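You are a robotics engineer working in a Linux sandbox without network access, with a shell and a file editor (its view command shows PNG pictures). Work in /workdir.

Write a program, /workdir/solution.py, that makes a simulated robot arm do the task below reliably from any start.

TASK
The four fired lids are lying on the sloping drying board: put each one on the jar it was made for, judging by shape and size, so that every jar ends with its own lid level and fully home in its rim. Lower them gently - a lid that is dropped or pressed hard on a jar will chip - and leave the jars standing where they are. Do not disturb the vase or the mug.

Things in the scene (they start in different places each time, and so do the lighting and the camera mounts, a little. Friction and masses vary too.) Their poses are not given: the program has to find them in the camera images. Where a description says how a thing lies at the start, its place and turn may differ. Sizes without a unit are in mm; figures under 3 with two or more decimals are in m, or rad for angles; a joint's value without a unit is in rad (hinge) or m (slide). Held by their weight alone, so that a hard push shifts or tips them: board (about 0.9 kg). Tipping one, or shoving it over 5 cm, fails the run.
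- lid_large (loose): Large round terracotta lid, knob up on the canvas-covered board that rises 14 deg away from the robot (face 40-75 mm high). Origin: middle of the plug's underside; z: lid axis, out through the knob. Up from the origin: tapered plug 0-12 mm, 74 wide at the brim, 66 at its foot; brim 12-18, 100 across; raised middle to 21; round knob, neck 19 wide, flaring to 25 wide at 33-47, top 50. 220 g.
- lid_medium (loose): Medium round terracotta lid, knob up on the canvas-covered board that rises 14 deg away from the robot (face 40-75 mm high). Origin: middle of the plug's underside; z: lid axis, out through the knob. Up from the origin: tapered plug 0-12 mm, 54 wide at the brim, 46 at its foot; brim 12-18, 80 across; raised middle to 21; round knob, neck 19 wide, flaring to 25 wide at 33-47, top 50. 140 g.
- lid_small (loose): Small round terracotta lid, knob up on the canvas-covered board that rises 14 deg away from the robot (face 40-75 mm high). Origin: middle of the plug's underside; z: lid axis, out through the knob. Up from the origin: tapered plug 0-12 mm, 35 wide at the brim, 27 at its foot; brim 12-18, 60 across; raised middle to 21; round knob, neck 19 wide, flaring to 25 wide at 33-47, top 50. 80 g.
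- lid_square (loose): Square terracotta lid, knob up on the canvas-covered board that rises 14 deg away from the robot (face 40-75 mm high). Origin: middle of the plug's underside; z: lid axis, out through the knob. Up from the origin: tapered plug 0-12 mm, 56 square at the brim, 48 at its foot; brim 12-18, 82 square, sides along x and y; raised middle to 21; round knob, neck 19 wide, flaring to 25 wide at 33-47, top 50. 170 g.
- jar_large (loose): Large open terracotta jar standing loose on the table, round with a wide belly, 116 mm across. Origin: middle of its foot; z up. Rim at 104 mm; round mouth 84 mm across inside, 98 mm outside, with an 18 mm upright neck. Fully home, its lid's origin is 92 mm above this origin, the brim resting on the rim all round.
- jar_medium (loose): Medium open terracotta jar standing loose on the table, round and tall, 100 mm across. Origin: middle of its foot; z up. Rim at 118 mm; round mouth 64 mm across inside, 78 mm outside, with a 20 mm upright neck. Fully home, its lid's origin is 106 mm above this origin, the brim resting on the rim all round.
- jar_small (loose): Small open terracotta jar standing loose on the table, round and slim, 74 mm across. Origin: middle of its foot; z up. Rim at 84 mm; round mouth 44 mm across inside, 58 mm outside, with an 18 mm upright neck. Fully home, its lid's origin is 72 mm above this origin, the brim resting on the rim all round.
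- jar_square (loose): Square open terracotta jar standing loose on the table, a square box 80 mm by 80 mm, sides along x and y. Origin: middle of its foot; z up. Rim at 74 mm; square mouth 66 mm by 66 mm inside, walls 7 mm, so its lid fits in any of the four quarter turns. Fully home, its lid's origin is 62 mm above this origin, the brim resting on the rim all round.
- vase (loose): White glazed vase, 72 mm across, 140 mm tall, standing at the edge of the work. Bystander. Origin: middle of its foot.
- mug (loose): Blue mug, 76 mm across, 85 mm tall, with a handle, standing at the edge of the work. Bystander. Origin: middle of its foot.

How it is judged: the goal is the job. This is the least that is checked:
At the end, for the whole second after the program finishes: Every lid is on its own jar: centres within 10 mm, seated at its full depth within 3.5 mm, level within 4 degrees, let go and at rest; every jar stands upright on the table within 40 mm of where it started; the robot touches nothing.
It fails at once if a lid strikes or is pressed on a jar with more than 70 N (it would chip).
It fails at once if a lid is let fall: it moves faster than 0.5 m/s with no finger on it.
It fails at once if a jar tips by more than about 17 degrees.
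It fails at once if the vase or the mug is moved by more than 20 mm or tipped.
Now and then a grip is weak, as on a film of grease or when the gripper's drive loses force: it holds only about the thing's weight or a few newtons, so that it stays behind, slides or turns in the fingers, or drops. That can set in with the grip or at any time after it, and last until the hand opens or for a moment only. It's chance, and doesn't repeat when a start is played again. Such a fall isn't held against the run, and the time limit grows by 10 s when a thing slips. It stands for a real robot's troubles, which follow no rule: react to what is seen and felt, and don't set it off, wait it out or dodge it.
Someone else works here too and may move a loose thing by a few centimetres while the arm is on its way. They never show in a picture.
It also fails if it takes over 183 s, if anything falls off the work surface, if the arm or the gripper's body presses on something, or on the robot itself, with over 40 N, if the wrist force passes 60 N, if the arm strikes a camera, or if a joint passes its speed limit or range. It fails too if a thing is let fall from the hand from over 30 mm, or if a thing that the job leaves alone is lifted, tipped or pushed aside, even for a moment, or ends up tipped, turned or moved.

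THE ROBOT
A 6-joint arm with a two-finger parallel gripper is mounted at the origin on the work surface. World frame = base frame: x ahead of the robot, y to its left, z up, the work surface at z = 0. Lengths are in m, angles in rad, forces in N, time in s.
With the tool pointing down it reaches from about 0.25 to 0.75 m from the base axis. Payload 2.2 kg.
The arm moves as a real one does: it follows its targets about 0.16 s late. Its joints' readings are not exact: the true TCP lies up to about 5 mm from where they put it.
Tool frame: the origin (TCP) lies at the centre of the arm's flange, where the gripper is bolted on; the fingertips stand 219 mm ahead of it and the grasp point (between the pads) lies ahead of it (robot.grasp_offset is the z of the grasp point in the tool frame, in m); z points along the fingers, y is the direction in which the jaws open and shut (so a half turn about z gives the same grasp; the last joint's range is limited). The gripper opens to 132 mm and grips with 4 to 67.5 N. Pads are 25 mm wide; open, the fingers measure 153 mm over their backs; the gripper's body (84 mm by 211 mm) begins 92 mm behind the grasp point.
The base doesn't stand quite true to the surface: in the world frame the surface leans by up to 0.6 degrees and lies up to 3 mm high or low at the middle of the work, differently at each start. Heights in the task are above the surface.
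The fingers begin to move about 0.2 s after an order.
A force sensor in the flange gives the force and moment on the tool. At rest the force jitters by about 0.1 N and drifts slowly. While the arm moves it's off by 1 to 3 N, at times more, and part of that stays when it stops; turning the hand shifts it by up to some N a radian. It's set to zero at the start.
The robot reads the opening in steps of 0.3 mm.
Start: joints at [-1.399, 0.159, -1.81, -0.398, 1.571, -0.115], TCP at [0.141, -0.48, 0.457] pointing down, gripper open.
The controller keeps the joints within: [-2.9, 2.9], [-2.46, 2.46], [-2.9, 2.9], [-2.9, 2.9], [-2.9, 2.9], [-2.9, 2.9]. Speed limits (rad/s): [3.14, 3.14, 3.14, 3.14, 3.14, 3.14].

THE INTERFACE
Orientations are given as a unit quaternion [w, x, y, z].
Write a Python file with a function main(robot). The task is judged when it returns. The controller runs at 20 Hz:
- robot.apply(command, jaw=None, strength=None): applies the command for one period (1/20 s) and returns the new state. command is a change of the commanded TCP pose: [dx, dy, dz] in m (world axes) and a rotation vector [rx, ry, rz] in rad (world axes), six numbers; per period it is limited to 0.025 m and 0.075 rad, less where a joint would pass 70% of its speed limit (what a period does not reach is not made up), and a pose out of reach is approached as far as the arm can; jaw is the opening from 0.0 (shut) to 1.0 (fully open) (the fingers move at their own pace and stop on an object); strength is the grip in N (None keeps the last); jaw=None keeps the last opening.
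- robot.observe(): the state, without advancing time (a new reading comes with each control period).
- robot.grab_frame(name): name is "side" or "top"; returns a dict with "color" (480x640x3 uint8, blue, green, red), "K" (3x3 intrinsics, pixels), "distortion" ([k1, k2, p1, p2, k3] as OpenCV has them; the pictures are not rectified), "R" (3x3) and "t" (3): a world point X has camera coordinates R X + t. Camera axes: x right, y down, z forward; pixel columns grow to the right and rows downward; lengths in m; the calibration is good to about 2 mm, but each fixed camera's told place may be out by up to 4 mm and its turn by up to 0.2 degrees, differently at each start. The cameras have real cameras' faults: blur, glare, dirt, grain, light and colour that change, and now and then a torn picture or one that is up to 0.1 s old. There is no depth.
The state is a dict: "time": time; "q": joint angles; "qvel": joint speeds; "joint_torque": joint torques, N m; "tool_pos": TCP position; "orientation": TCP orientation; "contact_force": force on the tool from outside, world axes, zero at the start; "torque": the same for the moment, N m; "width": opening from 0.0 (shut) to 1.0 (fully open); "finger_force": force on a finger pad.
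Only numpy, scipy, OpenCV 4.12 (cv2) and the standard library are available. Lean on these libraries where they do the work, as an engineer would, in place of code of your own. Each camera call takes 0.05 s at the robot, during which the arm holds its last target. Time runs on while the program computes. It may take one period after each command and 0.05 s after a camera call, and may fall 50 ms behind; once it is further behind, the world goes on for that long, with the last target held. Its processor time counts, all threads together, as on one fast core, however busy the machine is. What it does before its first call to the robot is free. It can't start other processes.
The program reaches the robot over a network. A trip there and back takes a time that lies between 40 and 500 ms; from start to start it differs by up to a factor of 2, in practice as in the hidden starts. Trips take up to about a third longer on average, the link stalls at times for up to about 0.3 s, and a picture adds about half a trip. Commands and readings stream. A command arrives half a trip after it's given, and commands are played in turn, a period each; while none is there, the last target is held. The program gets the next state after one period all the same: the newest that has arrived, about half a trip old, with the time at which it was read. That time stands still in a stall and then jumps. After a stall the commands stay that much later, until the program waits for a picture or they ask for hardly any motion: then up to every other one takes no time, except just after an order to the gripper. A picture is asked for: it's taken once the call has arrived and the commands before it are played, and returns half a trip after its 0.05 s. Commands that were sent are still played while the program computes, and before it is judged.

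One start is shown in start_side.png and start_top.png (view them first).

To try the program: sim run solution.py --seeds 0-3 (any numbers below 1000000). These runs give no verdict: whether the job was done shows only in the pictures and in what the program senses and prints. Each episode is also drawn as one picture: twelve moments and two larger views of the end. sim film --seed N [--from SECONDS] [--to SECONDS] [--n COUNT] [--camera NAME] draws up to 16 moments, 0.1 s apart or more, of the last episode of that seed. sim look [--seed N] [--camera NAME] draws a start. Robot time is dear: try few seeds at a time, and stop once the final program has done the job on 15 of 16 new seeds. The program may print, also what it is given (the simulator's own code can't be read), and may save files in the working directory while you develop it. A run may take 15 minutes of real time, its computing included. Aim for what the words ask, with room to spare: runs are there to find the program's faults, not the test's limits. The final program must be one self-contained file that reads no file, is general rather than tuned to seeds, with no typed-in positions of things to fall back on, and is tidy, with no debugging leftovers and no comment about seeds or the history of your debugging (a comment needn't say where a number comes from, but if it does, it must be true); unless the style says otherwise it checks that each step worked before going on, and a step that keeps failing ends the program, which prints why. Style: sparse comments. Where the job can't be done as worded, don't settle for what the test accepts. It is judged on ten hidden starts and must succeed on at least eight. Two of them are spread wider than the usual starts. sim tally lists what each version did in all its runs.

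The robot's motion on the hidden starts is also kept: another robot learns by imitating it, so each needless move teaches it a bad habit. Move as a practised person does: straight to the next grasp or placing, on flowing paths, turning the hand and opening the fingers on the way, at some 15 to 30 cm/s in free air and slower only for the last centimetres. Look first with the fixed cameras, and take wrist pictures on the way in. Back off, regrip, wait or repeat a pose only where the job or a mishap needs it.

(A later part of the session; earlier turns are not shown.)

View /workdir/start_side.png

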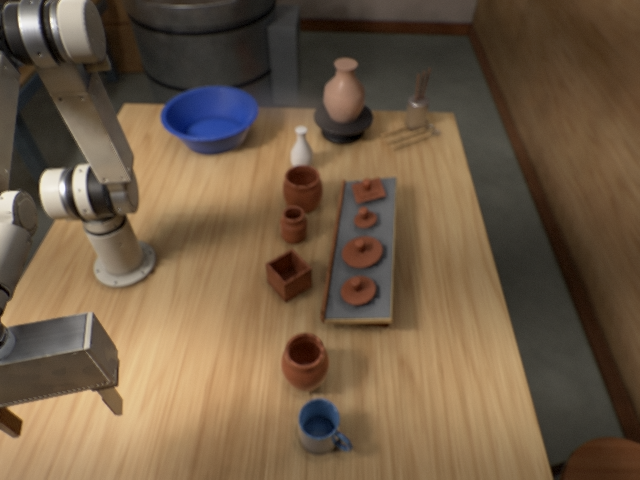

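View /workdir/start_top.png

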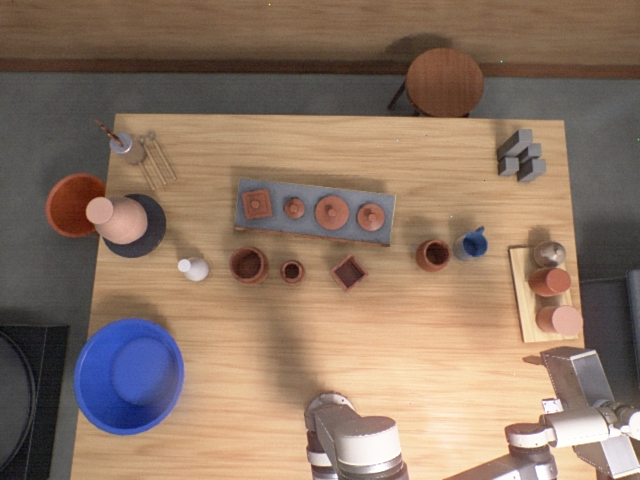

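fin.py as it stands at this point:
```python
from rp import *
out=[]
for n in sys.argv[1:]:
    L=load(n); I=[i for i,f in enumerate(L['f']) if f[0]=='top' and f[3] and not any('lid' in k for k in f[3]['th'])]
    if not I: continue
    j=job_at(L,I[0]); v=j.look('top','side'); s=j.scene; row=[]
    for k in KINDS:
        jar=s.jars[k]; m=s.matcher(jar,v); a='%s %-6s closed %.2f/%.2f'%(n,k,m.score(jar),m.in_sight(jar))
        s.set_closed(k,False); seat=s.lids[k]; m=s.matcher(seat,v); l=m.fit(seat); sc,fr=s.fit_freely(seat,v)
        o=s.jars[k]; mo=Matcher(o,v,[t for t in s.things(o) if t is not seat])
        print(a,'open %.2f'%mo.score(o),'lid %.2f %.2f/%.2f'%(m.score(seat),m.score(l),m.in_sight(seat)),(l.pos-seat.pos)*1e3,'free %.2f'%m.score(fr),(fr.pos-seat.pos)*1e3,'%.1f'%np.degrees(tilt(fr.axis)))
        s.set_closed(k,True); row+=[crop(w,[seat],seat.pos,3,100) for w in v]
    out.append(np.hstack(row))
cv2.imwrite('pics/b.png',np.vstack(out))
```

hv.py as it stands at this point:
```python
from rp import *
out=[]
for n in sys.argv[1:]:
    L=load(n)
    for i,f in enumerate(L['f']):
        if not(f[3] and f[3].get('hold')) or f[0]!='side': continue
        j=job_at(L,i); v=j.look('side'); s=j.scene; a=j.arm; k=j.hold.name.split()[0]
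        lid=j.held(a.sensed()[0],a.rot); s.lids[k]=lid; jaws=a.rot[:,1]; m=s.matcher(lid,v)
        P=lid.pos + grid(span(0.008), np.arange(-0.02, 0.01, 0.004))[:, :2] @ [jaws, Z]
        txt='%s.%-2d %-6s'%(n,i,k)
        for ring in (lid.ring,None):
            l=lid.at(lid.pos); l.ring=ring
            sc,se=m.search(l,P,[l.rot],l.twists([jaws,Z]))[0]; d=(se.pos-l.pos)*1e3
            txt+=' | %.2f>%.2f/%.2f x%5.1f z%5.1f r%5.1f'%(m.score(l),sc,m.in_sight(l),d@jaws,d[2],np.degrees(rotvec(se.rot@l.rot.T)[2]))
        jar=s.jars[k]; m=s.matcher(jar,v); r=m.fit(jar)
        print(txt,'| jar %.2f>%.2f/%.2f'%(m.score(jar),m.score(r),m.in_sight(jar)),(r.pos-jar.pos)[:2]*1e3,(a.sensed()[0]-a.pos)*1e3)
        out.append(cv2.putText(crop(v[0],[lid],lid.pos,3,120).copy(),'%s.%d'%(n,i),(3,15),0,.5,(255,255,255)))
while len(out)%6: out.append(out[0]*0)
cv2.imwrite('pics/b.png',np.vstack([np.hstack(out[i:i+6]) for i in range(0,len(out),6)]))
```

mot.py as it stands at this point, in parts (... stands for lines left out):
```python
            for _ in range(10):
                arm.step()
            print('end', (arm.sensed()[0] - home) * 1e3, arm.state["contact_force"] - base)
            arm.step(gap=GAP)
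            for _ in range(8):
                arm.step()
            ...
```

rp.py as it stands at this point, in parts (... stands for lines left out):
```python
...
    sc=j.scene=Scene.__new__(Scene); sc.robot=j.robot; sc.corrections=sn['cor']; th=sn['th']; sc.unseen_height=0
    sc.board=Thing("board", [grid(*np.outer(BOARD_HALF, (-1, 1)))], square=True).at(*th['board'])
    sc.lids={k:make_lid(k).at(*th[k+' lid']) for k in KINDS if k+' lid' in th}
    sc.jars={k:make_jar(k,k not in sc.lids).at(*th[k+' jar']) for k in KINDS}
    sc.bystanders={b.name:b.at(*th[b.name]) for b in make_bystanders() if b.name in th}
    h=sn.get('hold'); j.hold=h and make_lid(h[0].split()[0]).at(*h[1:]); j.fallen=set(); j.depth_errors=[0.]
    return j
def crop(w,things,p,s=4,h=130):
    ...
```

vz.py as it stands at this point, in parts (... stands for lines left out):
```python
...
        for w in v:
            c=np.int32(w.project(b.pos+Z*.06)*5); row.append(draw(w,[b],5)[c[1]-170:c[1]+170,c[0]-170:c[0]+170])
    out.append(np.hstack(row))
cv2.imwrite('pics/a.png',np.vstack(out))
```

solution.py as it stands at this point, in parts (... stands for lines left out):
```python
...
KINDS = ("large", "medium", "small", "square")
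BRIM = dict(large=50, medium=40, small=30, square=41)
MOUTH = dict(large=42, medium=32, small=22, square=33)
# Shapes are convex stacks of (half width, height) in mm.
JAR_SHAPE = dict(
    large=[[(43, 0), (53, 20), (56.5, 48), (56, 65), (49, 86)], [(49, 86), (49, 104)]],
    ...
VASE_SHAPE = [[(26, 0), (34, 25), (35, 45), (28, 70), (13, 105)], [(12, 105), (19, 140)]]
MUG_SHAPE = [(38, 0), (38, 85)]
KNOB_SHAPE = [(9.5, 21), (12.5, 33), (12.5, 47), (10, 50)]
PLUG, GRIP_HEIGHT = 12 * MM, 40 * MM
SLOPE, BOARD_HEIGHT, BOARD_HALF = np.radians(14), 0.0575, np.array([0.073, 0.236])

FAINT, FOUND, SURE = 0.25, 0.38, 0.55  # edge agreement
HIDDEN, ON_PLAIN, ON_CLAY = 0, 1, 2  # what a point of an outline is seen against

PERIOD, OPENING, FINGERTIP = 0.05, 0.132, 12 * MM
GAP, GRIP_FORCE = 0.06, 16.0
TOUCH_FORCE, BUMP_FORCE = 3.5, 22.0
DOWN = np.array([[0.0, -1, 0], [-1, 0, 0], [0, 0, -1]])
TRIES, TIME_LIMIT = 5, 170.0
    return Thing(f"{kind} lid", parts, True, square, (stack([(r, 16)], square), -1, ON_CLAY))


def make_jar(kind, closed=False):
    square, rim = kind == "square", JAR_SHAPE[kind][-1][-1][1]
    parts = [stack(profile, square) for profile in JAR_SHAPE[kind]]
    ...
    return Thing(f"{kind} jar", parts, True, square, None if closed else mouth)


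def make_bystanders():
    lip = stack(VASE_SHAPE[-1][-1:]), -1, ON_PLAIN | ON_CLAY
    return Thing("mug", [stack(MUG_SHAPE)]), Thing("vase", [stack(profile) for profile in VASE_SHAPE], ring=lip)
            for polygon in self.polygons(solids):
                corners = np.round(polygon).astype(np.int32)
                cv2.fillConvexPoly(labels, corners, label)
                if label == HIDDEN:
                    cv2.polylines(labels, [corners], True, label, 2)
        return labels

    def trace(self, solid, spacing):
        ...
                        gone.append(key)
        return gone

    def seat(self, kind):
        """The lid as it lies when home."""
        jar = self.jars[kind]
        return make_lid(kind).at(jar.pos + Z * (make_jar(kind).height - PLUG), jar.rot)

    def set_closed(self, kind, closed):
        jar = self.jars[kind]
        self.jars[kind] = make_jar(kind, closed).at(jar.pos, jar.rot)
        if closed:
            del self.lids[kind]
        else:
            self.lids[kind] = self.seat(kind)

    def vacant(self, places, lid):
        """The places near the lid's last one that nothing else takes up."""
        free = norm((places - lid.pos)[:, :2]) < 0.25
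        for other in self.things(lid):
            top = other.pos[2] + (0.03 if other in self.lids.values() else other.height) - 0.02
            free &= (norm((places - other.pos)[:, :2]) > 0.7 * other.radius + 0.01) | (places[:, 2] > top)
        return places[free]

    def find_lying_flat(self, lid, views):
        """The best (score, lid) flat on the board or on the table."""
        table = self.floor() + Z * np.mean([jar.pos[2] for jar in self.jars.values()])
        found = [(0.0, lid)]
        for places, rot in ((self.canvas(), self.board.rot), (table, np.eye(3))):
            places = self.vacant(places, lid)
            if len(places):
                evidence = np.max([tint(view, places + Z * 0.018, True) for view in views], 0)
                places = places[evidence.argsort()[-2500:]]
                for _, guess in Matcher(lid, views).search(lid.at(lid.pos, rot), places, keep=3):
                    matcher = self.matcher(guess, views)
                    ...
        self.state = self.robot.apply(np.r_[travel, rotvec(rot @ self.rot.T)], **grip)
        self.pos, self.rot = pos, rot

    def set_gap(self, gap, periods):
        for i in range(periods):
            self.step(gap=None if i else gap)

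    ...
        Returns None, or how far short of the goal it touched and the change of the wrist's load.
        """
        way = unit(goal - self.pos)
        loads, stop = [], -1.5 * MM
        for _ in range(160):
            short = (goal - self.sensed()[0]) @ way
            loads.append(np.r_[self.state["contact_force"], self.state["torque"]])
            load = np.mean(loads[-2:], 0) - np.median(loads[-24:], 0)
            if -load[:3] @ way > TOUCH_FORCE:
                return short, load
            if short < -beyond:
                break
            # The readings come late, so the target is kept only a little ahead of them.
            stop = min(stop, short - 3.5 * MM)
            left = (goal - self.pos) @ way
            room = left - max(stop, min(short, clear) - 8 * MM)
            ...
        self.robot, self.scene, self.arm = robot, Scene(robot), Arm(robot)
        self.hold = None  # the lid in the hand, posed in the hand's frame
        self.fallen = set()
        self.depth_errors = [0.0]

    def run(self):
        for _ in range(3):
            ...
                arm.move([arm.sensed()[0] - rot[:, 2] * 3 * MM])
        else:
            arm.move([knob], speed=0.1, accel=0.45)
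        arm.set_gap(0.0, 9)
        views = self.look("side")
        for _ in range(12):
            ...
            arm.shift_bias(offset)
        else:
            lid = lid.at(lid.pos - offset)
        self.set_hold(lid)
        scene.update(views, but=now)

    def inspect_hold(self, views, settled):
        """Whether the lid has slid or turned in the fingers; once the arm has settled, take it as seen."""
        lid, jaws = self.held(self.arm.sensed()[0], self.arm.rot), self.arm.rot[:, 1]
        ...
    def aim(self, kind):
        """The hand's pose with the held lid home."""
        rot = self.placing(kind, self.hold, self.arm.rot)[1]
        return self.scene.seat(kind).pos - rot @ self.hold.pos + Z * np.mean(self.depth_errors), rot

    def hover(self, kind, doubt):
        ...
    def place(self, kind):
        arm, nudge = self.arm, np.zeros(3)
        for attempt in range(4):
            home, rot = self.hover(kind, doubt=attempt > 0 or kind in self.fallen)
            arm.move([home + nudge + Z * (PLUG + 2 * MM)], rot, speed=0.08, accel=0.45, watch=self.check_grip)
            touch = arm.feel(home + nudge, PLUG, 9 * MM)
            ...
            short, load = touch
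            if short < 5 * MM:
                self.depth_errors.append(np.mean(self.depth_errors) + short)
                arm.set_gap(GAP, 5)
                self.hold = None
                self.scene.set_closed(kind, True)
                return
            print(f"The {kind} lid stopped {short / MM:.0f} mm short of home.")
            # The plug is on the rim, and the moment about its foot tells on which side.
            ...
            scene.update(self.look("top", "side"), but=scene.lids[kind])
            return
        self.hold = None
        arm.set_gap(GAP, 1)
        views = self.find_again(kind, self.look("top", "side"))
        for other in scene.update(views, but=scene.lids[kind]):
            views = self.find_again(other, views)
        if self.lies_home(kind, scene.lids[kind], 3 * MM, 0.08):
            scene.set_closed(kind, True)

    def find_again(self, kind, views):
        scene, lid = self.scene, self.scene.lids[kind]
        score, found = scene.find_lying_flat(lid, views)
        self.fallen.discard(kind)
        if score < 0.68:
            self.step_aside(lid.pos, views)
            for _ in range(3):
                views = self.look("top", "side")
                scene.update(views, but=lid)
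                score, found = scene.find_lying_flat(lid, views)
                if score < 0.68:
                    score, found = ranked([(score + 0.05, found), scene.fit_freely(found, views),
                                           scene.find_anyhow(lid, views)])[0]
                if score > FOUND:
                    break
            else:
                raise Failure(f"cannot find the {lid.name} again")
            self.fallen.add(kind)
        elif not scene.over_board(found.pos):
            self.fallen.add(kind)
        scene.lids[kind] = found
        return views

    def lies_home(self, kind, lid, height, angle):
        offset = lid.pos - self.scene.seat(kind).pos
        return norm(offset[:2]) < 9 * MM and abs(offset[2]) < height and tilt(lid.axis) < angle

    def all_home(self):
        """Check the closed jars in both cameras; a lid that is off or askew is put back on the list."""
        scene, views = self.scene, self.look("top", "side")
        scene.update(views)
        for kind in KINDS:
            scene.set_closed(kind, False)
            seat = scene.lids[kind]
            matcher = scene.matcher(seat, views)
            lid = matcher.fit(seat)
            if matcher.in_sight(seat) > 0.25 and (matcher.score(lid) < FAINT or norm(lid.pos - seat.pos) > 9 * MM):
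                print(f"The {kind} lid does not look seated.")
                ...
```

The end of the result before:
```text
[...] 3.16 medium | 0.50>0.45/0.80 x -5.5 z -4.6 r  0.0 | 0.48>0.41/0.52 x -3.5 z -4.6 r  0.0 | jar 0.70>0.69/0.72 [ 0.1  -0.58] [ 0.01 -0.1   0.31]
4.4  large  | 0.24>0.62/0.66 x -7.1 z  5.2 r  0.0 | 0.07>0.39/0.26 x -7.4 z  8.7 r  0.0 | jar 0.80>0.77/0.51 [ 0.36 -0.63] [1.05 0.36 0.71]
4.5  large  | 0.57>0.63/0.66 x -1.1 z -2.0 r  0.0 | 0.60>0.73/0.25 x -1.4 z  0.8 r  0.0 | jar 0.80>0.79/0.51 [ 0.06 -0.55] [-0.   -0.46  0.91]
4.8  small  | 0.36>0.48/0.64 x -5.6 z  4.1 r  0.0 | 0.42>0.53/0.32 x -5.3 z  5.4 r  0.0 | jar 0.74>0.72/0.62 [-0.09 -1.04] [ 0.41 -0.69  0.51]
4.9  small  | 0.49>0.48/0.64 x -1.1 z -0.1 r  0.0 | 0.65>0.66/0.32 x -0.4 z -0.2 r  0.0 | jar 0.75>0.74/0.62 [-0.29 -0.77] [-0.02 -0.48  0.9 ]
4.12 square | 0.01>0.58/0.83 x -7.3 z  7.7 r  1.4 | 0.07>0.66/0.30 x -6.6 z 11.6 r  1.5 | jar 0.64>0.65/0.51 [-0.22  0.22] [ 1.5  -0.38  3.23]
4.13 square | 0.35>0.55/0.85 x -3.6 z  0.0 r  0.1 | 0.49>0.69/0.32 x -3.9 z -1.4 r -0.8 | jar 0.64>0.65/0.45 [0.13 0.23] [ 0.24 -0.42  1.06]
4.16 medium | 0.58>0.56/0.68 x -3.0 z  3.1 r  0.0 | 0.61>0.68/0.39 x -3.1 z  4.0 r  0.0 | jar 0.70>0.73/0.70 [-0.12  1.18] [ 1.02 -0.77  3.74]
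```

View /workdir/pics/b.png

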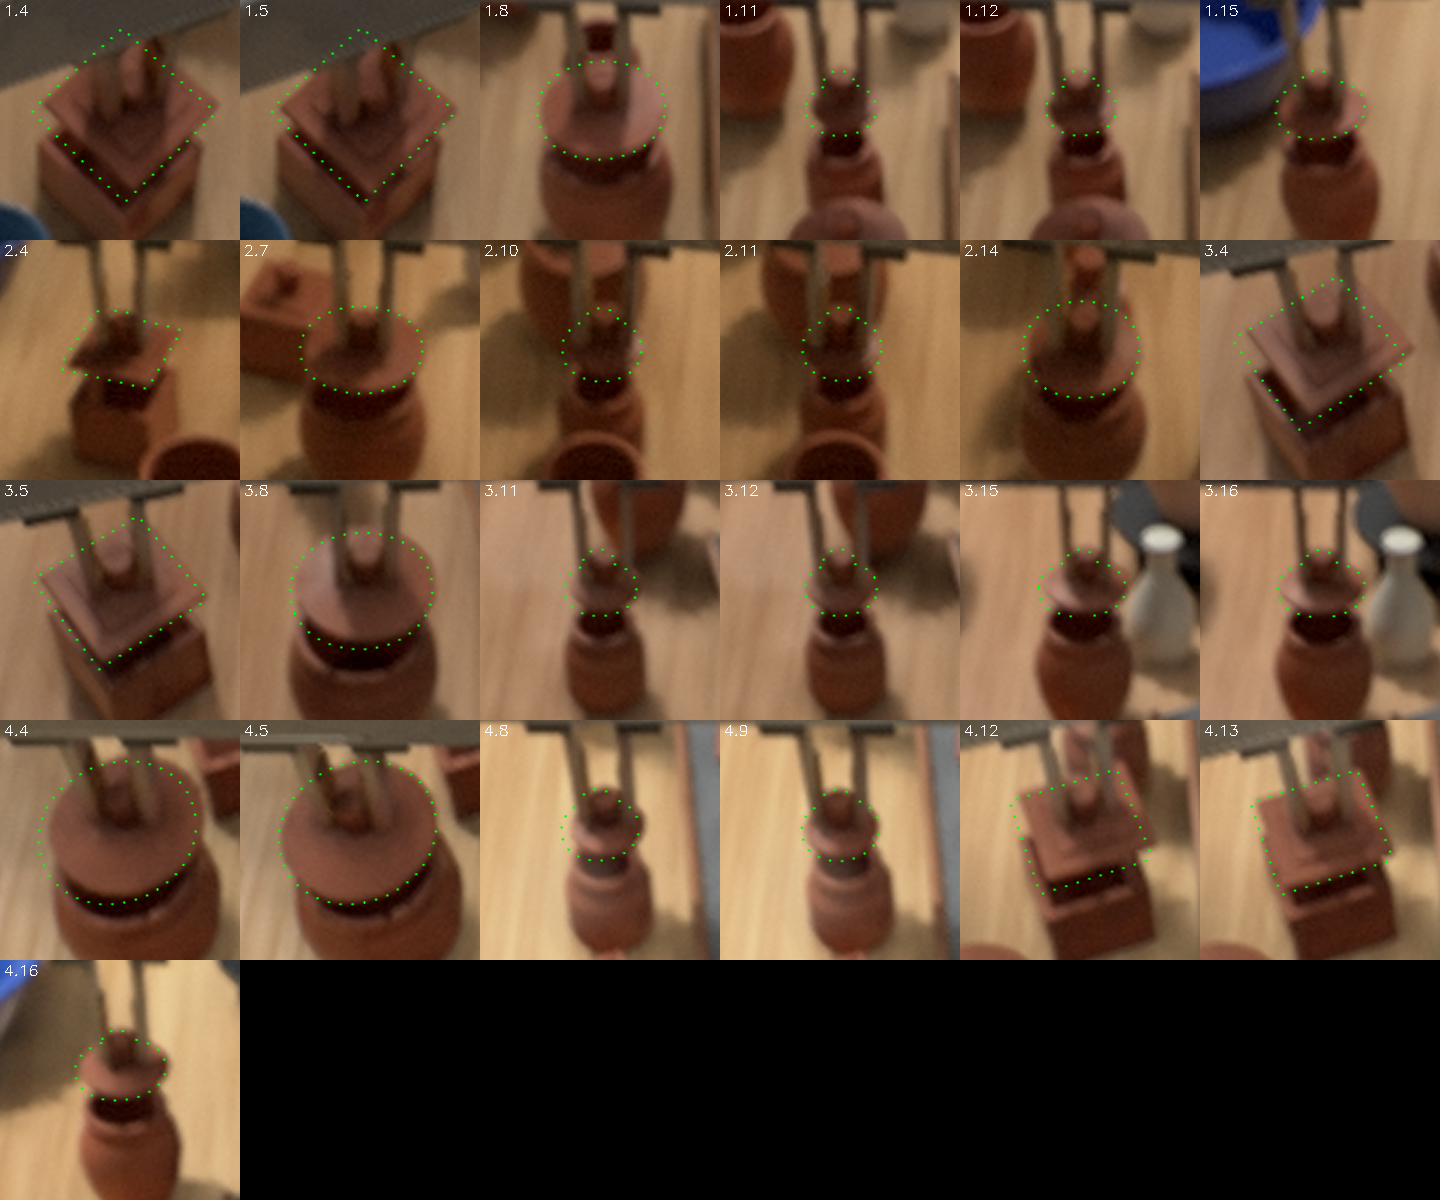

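```bash
cd /workdir; cat > ed.py <<'E'
s=open('solution.py').read()
def rep(a,b):
    global s
    assert s.count(a)==1,(a,s.count(a))
    s=s.replace(a,b)
def between(a,b,new):
    global s
    i=s.index(a); j=s.index(b,i); s=s[:i]+new+s[j:]
def save(): open('solution.py','w').write(s); open('dev.py','w').write(s+open('wrap.py').read())
E
python3 - <<'E'
from ed import *
rep("12 * MM, 40 * MM","12 * MM, 42.5 * MM")
rep("TOUCH_FORCE, BUMP_FORCE = 3.5, 22.0","TOUCH_FORCE, BUMP_FORCE = 2.0, 22.0")
between("def make_jar(","def make_bystanders",'''def make_jar(kind, lid=None):
    """An open jar, or one joined with a lid that is posed in the jar's frame."""
    square = kind == "square"
    parts = [stack(profile, square) for profile in JAR_SHAPE[kind]]
    mouth = stack([(MOUTH[kind], RIM[kind])], square), 1, ON_PLAIN | ON_CLAY
    return Thing(f"{kind} jar", parts + (lid.solids() if lid else []), True, square, None if lid else mouth)


def lid_on(kind, jar_kind, offset=(0, 0, 0), tip=(0, 0, 0)):
    """A lid in a jar's frame, posed from where it would rest level on the rim."""
    sunk = PLUG * (BRIM[kind] - 13 < MOUTH[jar_kind])
    return make_lid(kind).at(Z * (RIM[jar_kind] * MM - sunk) + offset, turn(tip))


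''')
rep("# Shapes are","RIM = dict(large=104, medium=118, small=84, square=74)\n# Shapes are")
rep('''                if label == HIDDEN:
                    cv2.polylines(labels, [corners], True, label, 2)
''','''                cv2.polylines(labels, [corners], True, label, 2)
''')
between("    def seat(self","    def vacant",'''    def seat(self, kind):
        return self.jars[kind].world(lid_on(kind, kind).pos)

    def set_lid(self, kind, lid):
        """Note where a loose lid lies, or with None that it is home."""
        jar = self.jars[kind]
        self.jars[kind] = make_jar(kind, None if lid else lid_on(kind, kind)).at(jar.pos, jar.rot)
        self.lids[kind] = lid
        if lid is None:
            del self.lids[kind]

    def find_on_jar(self, kind, jar_kind, views):
        """Judge by their joint outline how a lid lies on a jar: (hidden, off, level or askew, the lid)."""
        jar = self.jars[jar_kind]
        matcher = Matcher(jar, views, [t for t in self.things(jar) if t is not self.lids.get(kind)])
        if matcher.in_sight(jar) < 0.35:
            return "hidden", None

        def best(lids):
            return ranked((matcher.score(make_jar(jar_kind, lid).at(jar.pos, jar.rot)), lid) for lid in lids)[0]
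        ways = [turn(Z * i * np.pi / 4) @ X for i in range(8)]
        level = best(lid_on(kind, jar_kind, way * 3.5 * MM) for way in [0 * X, *ways])
        askew = best(lid_on(kind, jar_kind, way * out + Z * 6 * MM, np.cross(way, Z) * angle)
                     for way in ways for out, angle in ((0.01, 0.2), (0.016, 0.38)))
        state, (score, lid) = ("askew", askew) if askew[0] > level[0] + 0.02 else ("level", level)
        if score < max(FOUND, best([None])[0] + 0.05):
            return "off", None
        return state, lid.at(jar.world(lid.pos), jar.rot @ lid.rot)

''')
rep('''        loads, stop = [], -1.5 * MM''','''        loads, stop = [], -1.2 * MM''')
rep("> TOUCH_FORCE:","> TOUCH_FORCE * (1 if short < 3 * MM else 2):")
rep("short - 3.5 * MM","short - 2.5 * MM")
rep("        self.depth_errors = [0.0]\n","        self.side_errors, self.depth_errors = [0.0], [0.0]\n")
between("    def inspect_hold","    def aim",'''    def inspect_hold(self, views):
        """Correct the lid's place along the jaws, and note whether it has slid or turned in them."""
        lid, jaws = self.held(self.arm.sensed()[0], self.arm.rot), self.arm.rot[:, 1]
        matcher = self.scene.matcher(lid, views)
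        places = lid.pos + grid(span(0.008), np.arange(-0.016, 0.01, 0.004))[:, :2] @ [jaws, Z]
        score, seen = matcher.search(lid, places, twists=lid.twists([jaws, Z]))[0]
        aside, sunk = (seen.pos - lid.pos) @ jaws, seen.pos[2] - lid.pos[2]
        if score > FOUND and abs(aside) < 0.01:
            self.side_errors.append(aside + np.mean(self.side_errors))
            self.set_hold(seen.at(lid.pos + jaws * aside + Z * sunk * (abs(sunk) > 5 * MM)))

''')
rep("self.scene.seat(kind).pos - rot","self.scene.seat(kind) - rot")
between("    def hover","    def place",'''    def hover(self, kind):
        """Bring the lid over its jar and check both in a picture; returns the hand's pose for home."""
        arm, scene = self.arm, self.scene
        for _ in range(TRIES):
            home, rot = self.aim(kind)
            self.travel(home + Z * (PLUG + 0.022), rot)
            arm.set_gap(0.0, 4)
            views = self.look("side")
            self.check_grip()
            jar, scene.lids[kind] = scene.jars[kind], self.held(arm.pos, arm.rot)
            now = scene.track(jar, views) or scene.track(jar, self.look("top", "side"))
            if now is None:
                raise Mishap("its jar is not to be seen")
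            scene.jars[kind] = now
            if norm(now.pos - jar.pos) < 6 * MM:
                self.inspect_hold(views)
                return self.aim(kind)
            print(f"The {jar.name} has moved by {norm(now.pos - jar.pos) / MM:.0f} mm.")
        raise Mishap("its jar does not stay put")

''')
rep("self.hover(kind, doubt=attempt > 0 or kind in self.fallen)","self.hover(kind)")
rep('''                arm.set_gap(GAP, 5)
                self.hold = None
                self.scene.set_closed(kind, True)
''','''                arm.step(home + nudge + Z * (short - 0.7 * MM), gap=GAP)
                arm.set_gap(None, 4)
                self.hold = None
                self.scene.set_lid(kind, None)
''')
rep("        self.set_hold(lid)\n        scene.update","        self.set_hold(lid.at(lid.pos + rot[:, 1] * np.mean(self.side_errors)))\n        scene.update")
between("        views = self.find_again(kind, self.look","\n\ndef main",'''        views = self.find_again(kind, self.look("top", "side"))
        for other in scene.update(views, but=scene.lids.get(kind)):
            views = self.find_again(other, views)

    def find_again(self, kind, views):
        """Find a lid that got away, moving aside only if it is not in plain sight; returns the last views."""
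        scene, lid = self.scene, self.scene.lids[kind]
        for attempt in range(4):
            if attempt == 1:
                self.step_aside(lid.pos, views)
            if attempt:
                views = self.look("top", "side")
            over_jar = norm((lid.pos - scene.seat(kind))[:2]) < 0.01
            state, found = scene.find_on_jar(kind, kind, views)
            if state == "level" and (attempt or over_jar):
                scene.set_lid(kind, None)
                return views
            if state == "askew" and attempt:
                score = SURE
            else:
                score, found = scene.find_lying_flat(lid, views)
                if score < CLEAR and attempt:
                    score, found = ranked([(score + 0.05, found), scene.fit_freely(found, views),
                                           scene.find_anyhow(lid, views)])[0]
            if score > (FOUND if attempt else CLEAR):
                scene.set_lid(kind, found)
                on_canvas = score > CLEAR and found.axis @ scene.board.axis > 0.999
                self.fallen = self.fallen - {kind} if on_canvas else self.fallen | {kind}
                return views
        raise Failure(f"cannot find the {lid.name} again")

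    def all_home(self):
        """Check the closed jars in both cameras; a lid that is off or askew is put back on the list."""
        scene, views = self.scene, self.look("top", "side")
        scene.update(views)
        for kind in KINDS:
            if scene.find_on_jar(kind, kind, views)[0] in ("off", "askew"):
                print(f"The {kind} lid does not look seated.")
                scene.set_lid(kind, make_lid(kind).at(scene.seat(kind)))
                views = self.find_again(kind, self.look("top", "side"))
        return not scene.lids
''')
rep("FAINT, FOUND, SURE = 0.25, 0.38, 0.55","FAINT, FOUND, SURE, CLEAR = 0.25, 0.38, 0.55, 0.68")
rep('''    def set_gap(self, gap, periods):
        for i in range(periods):''','''    def wait(self, periods, gap=None):
        for i in range(periods):''')
rep("arm.set_gap(0.0, 9)","arm.wait(9, gap=0.0)");rep("arm.set_gap(0.0, 4)","arm.wait(4)");rep("arm.set_gap(None, 4)","arm.wait(4)");rep("arm.set_gap(GAP, 1)","arm.step(gap=GAP)")
save()
E
sed -i 's/make_jar(k,k not in sc.lids)/make_jar(k,None if k in sc.lids else lid_on(k,k))/; s/j.depth_errors=\[0.\]/j.depth_errors=[0.]; j.side_errors=[0.]/' rp.py
cat > fin.py <<'E'
from rp import *
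import solution
rec=[]
def rk(c):
    r=sorted(c,key=lambda c:-c[0]); rec.append(r[0][0]); return r
for n in sys.argv[1:]:
    L=load(n); I=[i for i,f in enumerate(L['f']) if f[0]=='top' and f[3] and not any('lid' in k for k in f[3]['th'])]
    if not I: continue
    j=job_at(L,I[0]); v=j.look('top','side'); s=j.scene; s.update(v); solution.ranked=rk; t=time.process_time(); o=[]
    for k in KINDS:
        rec.clear(); o.append('%s %s'%(s.find_on_jar(k,k,v)[0],np.array(rec)))
    print(n,*o,'%.2fs'%(time.process_time()-t))
    j=job_at(L,2); v=[View(L['f'][i][1],j.scene.corrections[L['f'][i][0]]) for i in (0,1)]; o=[]
    for k in KINDS:
        rec.clear(); o.append('%s %s'%(j.scene.find_on_jar(k,k,v)[0],np.array(rec)))
    print('     start',*o)
E
python3 fin.py 1 2 3 4;  sim run dev.py --seeds 4-7
```

```text
1 level [0.8  0.75 0.38] level [0.79 0.74 0.41] level [0.77 0.72 0.4 ] level [0.74 0.66 0.43] 0.35s
     start off [0.77 0.74 0.79] off [0.71 0.71 0.76] off [0.67 0.64 0.72] off [0.65 0.62 0.74]
2 level [0.81 0.81 0.33] level [0.67 0.67 0.32] hidden [] level [0.71 0.71 0.4 ] 0.28s
     start off [0.7  0.71 0.75] off [0.74 0.7  0.75] off [0.78 0.73 0.74] off [0.53 0.53 0.67]
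3 level [0.75 0.65 0.36] level [0.72 0.66 0.33] level [0.66 0.67 0.36] level [0.6  0.55 0.26] 0.36s
     start off [0.68 0.65 0.78] off [0.53 0.54 0.67] off [0.65 0.64 0.72] off [0.59 0.55 0.69]
4 level [0.83 0.75 0.43] level [0.77 0.71 0.46] level [0.83 0.74 0.47] level [0.73 0.68 0.43] 0.35s
     start off [0.72 0.68 0.83] off [0.75 0.76 0.8 ] off [0.75 0.7  0.81] off [0.7  0.69 0.76]
seed 4: ran (45.6 s, 1.77 s of it while the program computed)
  peaks (forces smoothed over 0.04 s; joint_speed as a share of its limit): {'wrist_N': 10.38, 'joint_speed': 0.3}
  printed:
      feel t12.6 (np.float64(-2.6), array([-0.732,  0.489,  3.549,  0.083,  0.226, -0.007])) bias [-5.195 -0.504 -1.293]
      feel t21.4 (np.float64(-0.9), array([-1.805, -0.024,  4.097, -0.015,  0.362,  0.   ])) bias [-4.617 -0.448 -1.149]
      feel t30.4 (np.float64(1.5), array([-0.546,  1.575,  3.381,  0.182,  0.193, -0.004])) bias [-5.509 -0.628 -1.376]
      feel t41.6 (np.float64(-3.5), array([-0.702, -0.437,  2.217, -0.074,  0.115,  0.002])) bias [-5.056 -0.584 -1.263]
    All four lids are on their jars.
    log 8 pictures 16
seed 5: ran (41.9 s, 1.59 s of it while the program computed)
  peaks (forces smoothed over 0.04 s; joint_speed as a share of its limit): {'wrist_N': 11.47, 'joint_speed': 0.28}
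  printed:
      feel t12.2 (np.float64(-0.8), array([-0.888, -1.043,  3.572, -0.181,  0.304,  0.024])) bias [-1.643 -0.162 -0.411]
      feel t20.9 (np.float64(-0.2), array([-0.742,  0.115,  2.132,  0.055,  0.177, -0.008])) bias [-1.962 -0.193 -0.491]
      feel t29.2 (np.float64(-0.3), array([-2.107,  0.027,  5.262,  0.032,  0.578,  0.004])) bias [-1.597 -0.079 -0.396]
      feel t38.1 (np.float64(0.3), array([-0.327,  1.056,  2.997,  0.192,  0.124,  0.007])) bias [-2.11  -0.129 -0.525]
    All four lids are on their jars.
    log 6 pictures 16
seed 6: ran (39.93 s, 1.43 s of it while the program computed)
  peaks (forces smoothed over 0.04 s; joint_speed as a share of its limit): {'wrist_N': 11.84, 'joint_speed': 0.26}
  printed:
      feel t11.1 (np.float64(0.2), array([-1.186, -0.645,  2.24 , -0.108,  0.204,  0.005])) bias [-2.355  0.24  -0.589]
      feel t19.8 (np.float64(-1.9), array([-0.915,  1.106,  4.997,  0.253,  0.415, -0.024])) bias [-2.513  0.239 -0.629]
      feel t27.6 (np.float64(-1.5), array([-1.102,  0.3  ,  3.154,  0.025,  0.315, -0.004])) bias [-2.502  0.239 -0.626]
      feel t36.4 (np.float64(-1.6), array([-1.189,  1.324,  4.564,  0.309,  0.364, -0.037])) bias [-2.956  0.239 -0.739]
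    All four lids are on their jars.
    log 5 pictures 16
seed 7: ran (41.23 s, 1.68 s of it while the program computed)
  peaks (forces smoothed over 0.04 s; joint_speed as a share of its limit): {'wrist_N': 12.33, 'joint_speed': 0.29}
  printed:
      feel t11.7 (np.float64(-2.8), array([-0.701,  0.568,  3.359,  0.208,  0.221,  0.001])) bias [-3.397 -0.005 -0.846]
      feel t20.5 (np.float64(-0.5), array([-1.488,  0.459,  4.528,  0.176,  0.379,  0.006])) bias [-3.303  0.025 -0.823]
      feel t28.9 (np.float64(2.3), array([-1.414, -1.446,  5.784, -0.349,  0.464,  0.04 ])) bias [-3.484  0.025 -0.868]
      feel t37.5 (np.float64(-0.3), array([-0.908,  0.102,  2.447,  0.047,  0.265,  0.006])) bias [-4.108  0.024 -1.023]
    All four lids are on their jars.
    log 7 pictures 16
seed 4 drawn, picture: /workdir/pics/film_21_4.png
seed 5 drawn, picture: /workdir/pics/film_21_5.png
seed 6 drawn, picture: /workdir/pics/film_21_6.png
seed 7 drawn, picture: /workdir/pics/film_21_7.png
4 run
```

View /workdir/pics/film_21_4.png

```bash
cd /workdir; python3 - <<'E'
from ed import *
rep("best([None])[0] + 0.05","best([None])[0] + 0.16")
rep("level[0] + 0.02","level[0] + 0.04")
save()
E
python3 fin.py 5 6 7 8; python3 hv.py 5 6 7 8
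cat > sp.py <<'E'
from rp import *
L=load(sys.argv[1]); im=np.full((640,1800,3),255,np.uint8)
T=[];P=[];W=[];F=[]
for s,*_ in L['s']:
    if T and s['time']<=T[-1]+.02: continue
    M=Rotation.from_quat(s['orientation'],scalar_first=True).as_matrix(); T.append(s['time']);P.append(s['tool_pos']+M[:,2]*.2071);W.append(s['width']*132);F.append(norm(s['contact_force']))
T,P=np.array(T),np.array(P); v=np.r_[0,norm(np.diff(P,axis=0))/np.diff(T)]; k=1780/T[-1]
for y,c in ((v*1e3,(0,0,200)),(P[:,2]*1e3,(200,0,0)),(W,(0,150,0)),(np.array(F)*4,(0,0,0))): cv2.polylines(im,[np.int32(np.c_[T*k,620-np.array(y)*1.8])],False,c,1,cv2.LINE_AA)
for t in range(0,int(T[-1]),2): cv2.putText(im,str(t),(int(t*k),636),0,.4,(0,0,0))
for y in range(0,340,50): cv2.putText(im,str(y),(0,int(620-y*1.8)),0,.4,(0,0,0))
cv2.imwrite('pics/a.png',im)
E
python3 sp.py 7
```

View /workdir/pics/a.png

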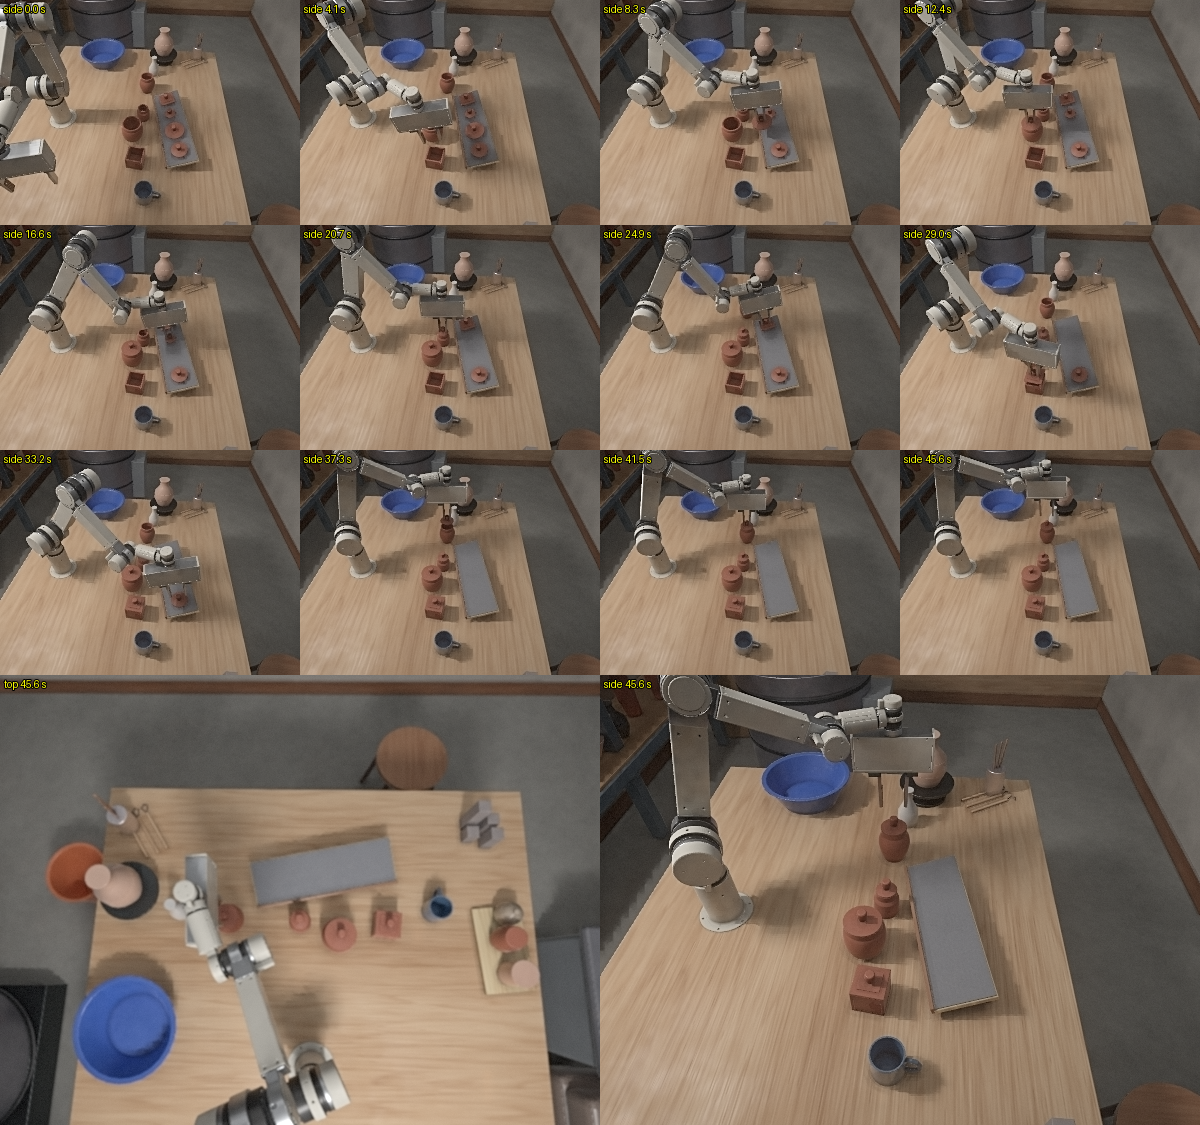

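```text
5 level [0.87 0.87 0.41] level [0.84 0.82 0.45] hidden [] level [0.76 0.76 0.45] 0.26s
     start off [0.79 0.81 0.8 ] off [0.7  0.68 0.8 ] off [0.74 0.69 0.81] off [0.67 0.67 0.67]
6 level [0.86 0.82 0.37] level [0.84 0.79 0.44] level [0.86 0.83 0.47] level [0.77 0.71 0.37] 0.33s
     start off [0.84 0.8  0.8 ] off [0.78 0.73 0.83] off [0.74 0.74 0.79] off [0.71 0.65 0.72]
7 level [0.87 0.73 0.43] level [0.83 0.79 0.47] level [0.9  0.87 0.43] level [0.79 0.75 0.43] 0.34s
     start off [0.77 0.72 0.83] off [0.8  0.74 0.84] off [0.79 0.79 0.8 ] off [0.75 0.66 0.75]
8 level [0.72 0.64 0.34] level [0.58 0.58 0.39] level [0.7  0.67 0.38] level [0.65 0.55 0.37] 0.32s
     start off [0.66 0.61 0.72] off [0.67 0.69 0.7 ] off [0.57 0.55 0.65] off [0.48 0.47 0.66]
5.4  square | 0.50>0.47/0.88 x  1.5 z -1.3 r -2.7 | 0.75>0.81/0.45 x  1.1 z -0.7 r -1.6 | jar 0.65>0.72/0.56 [3.22 3.06] [0.83 0.04 1.19]
5.7  small  | 0.43>0.44/0.56 x -1.3 z  1.2 r  0.0 | 0.25>0.43/0.11 x -1.3 z  7.1 r  0.0 | jar 0.80>0.77/0.65 [-0.08 -0.69] [0.16 0.22 0.3 ]
5.10 large  | 0.27>0.52/0.76 x -0.7 z -7.3 r  0.0 | 0.50>0.64/0.32 x -0.2 z -3.8 r  0.0 | jar 0.78>0.76/0.59 [ 0.15 -1.23] [ 0.26 -0.3   0.34]
5.13 medium | 0.62>0.61/0.68 x -1.3 z  0.3 r  0.0 | 0.72>0.75/0.27 x -1.3 z  2.0 r  0.0 | jar 0.79>0.79/0.50 [-0.16  0.02] [0.16 0.43 0.74]
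6.4  small  | 0.49>0.48/0.57 x  0.3 z  0.3 r  0.0 | 0.76>0.75/0.30 x  0.4 z  1.2 r  0.0 | jar 0.77>0.79/0.74 [-0.2   0.95] [ 0.35 -0.65  1.3 ]
6.7  large  | 0.69>0.72/0.80 x  0.2 z  2.3 r  0.0 | 0.79>0.87/0.28 x  0.4 z  3.5 r  0.0 | jar 0.76>0.71/0.55 [-0.32 -1.64] [ 0.56 -0.17  2.34]
6.10 square | 0.63>0.66/0.73 x -0.6 z  2.0 r  1.0 | 0.66>0.76/0.37 x -1.4 z  2.3 r  1.3 | jar 0.64>0.66/0.53 [-0.15  0.58] [0.48 0.   1.12]
6.13 medium | 0.48>0.49/0.65 x -2.9 z  1.5 r  0.0 | 0.43>0.55/0.24 x -3.2 z  4.3 r  0.0 | jar 0.81>0.83/0.50 [-0.19  0.65] [ 0.74 -0.13  2.19]
7.4  large  | 0.49>0.57/0.65 x -2.7 z -1.4 r  0.0 | 0.34>0.57/0.22 x -3.4 z  3.4 r  0.0 | jar 0.79>0.79/0.47 [-0.43 -0.36] [ 0.28 -0.35  0.91]
7.7  square | 0.60>0.59/0.58 x -0.1 z  3.7 r -0.3 | 0.38>0.55/0.19 x -3.8 z 11.9 r  4.2 | jar 0.67>0.67/0.60 [0.01 0.1 ] [ 0.46 -0.19  1.18]
7.10 small  | 0.56>0.53/0.55 x -1.5 z -0.2 r  0.0 | 0.66>0.68/0.30 x -1.4 z  0.3 r  0.0 | jar 0.71>0.77/0.78 [-0.23  3.43] [ 0.31 -0.82  2.09]
7.13 medium | 0.69>0.66/0.72 x -0.5 z  1.7 r  0.0 | 0.78>0.76/0.34 x -0.5 z  2.6 r  0.0 | jar 0.74>0.76/0.61 [-0.51  1.34] [ 0.56 -0.15  1.17]
8.4  large  | 0.43>0.40/0.81 x -2.5 z  1.1 r  0.0 | 0.44>0.49/0.24 x -3.4 z  1.2 r  0.0 | jar 0.63>0.54/0.55 [ 1.21 -2.4 ] [ 0.38 -0.32  0.97]
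8.7  small  | 0.43>0.48/0.58 x  1.2 z  0.1 r  0.0 | 0.37>0.50/0.25 x  1.0 z  0.7 r  0.0 | jar 0.59>0.61/0.59 [-0.6   0.45] [ 0.22 -0.55  0.89]
8.10 square | 0.49>0.51/0.62 x -0.6 z  0.6 r -2.1 | 0.30>0.28/0.20 x  1.7 z -9.9 r -2.8 | jar 0.49>0.54/0.47 [0.89 1.2 ] [ 0.31 -0.18  1.51]
8.13 medium | 0.40>0.38/0.67 x  4.5 z  1.5 r  0.0 | 0.37>0.33/0.37 x  3.4 z  1.7 r  0.0 | jar 0.59>0.61/0.70 [-0.46  2.46] [ 1.09 -0.33  2.13]
```

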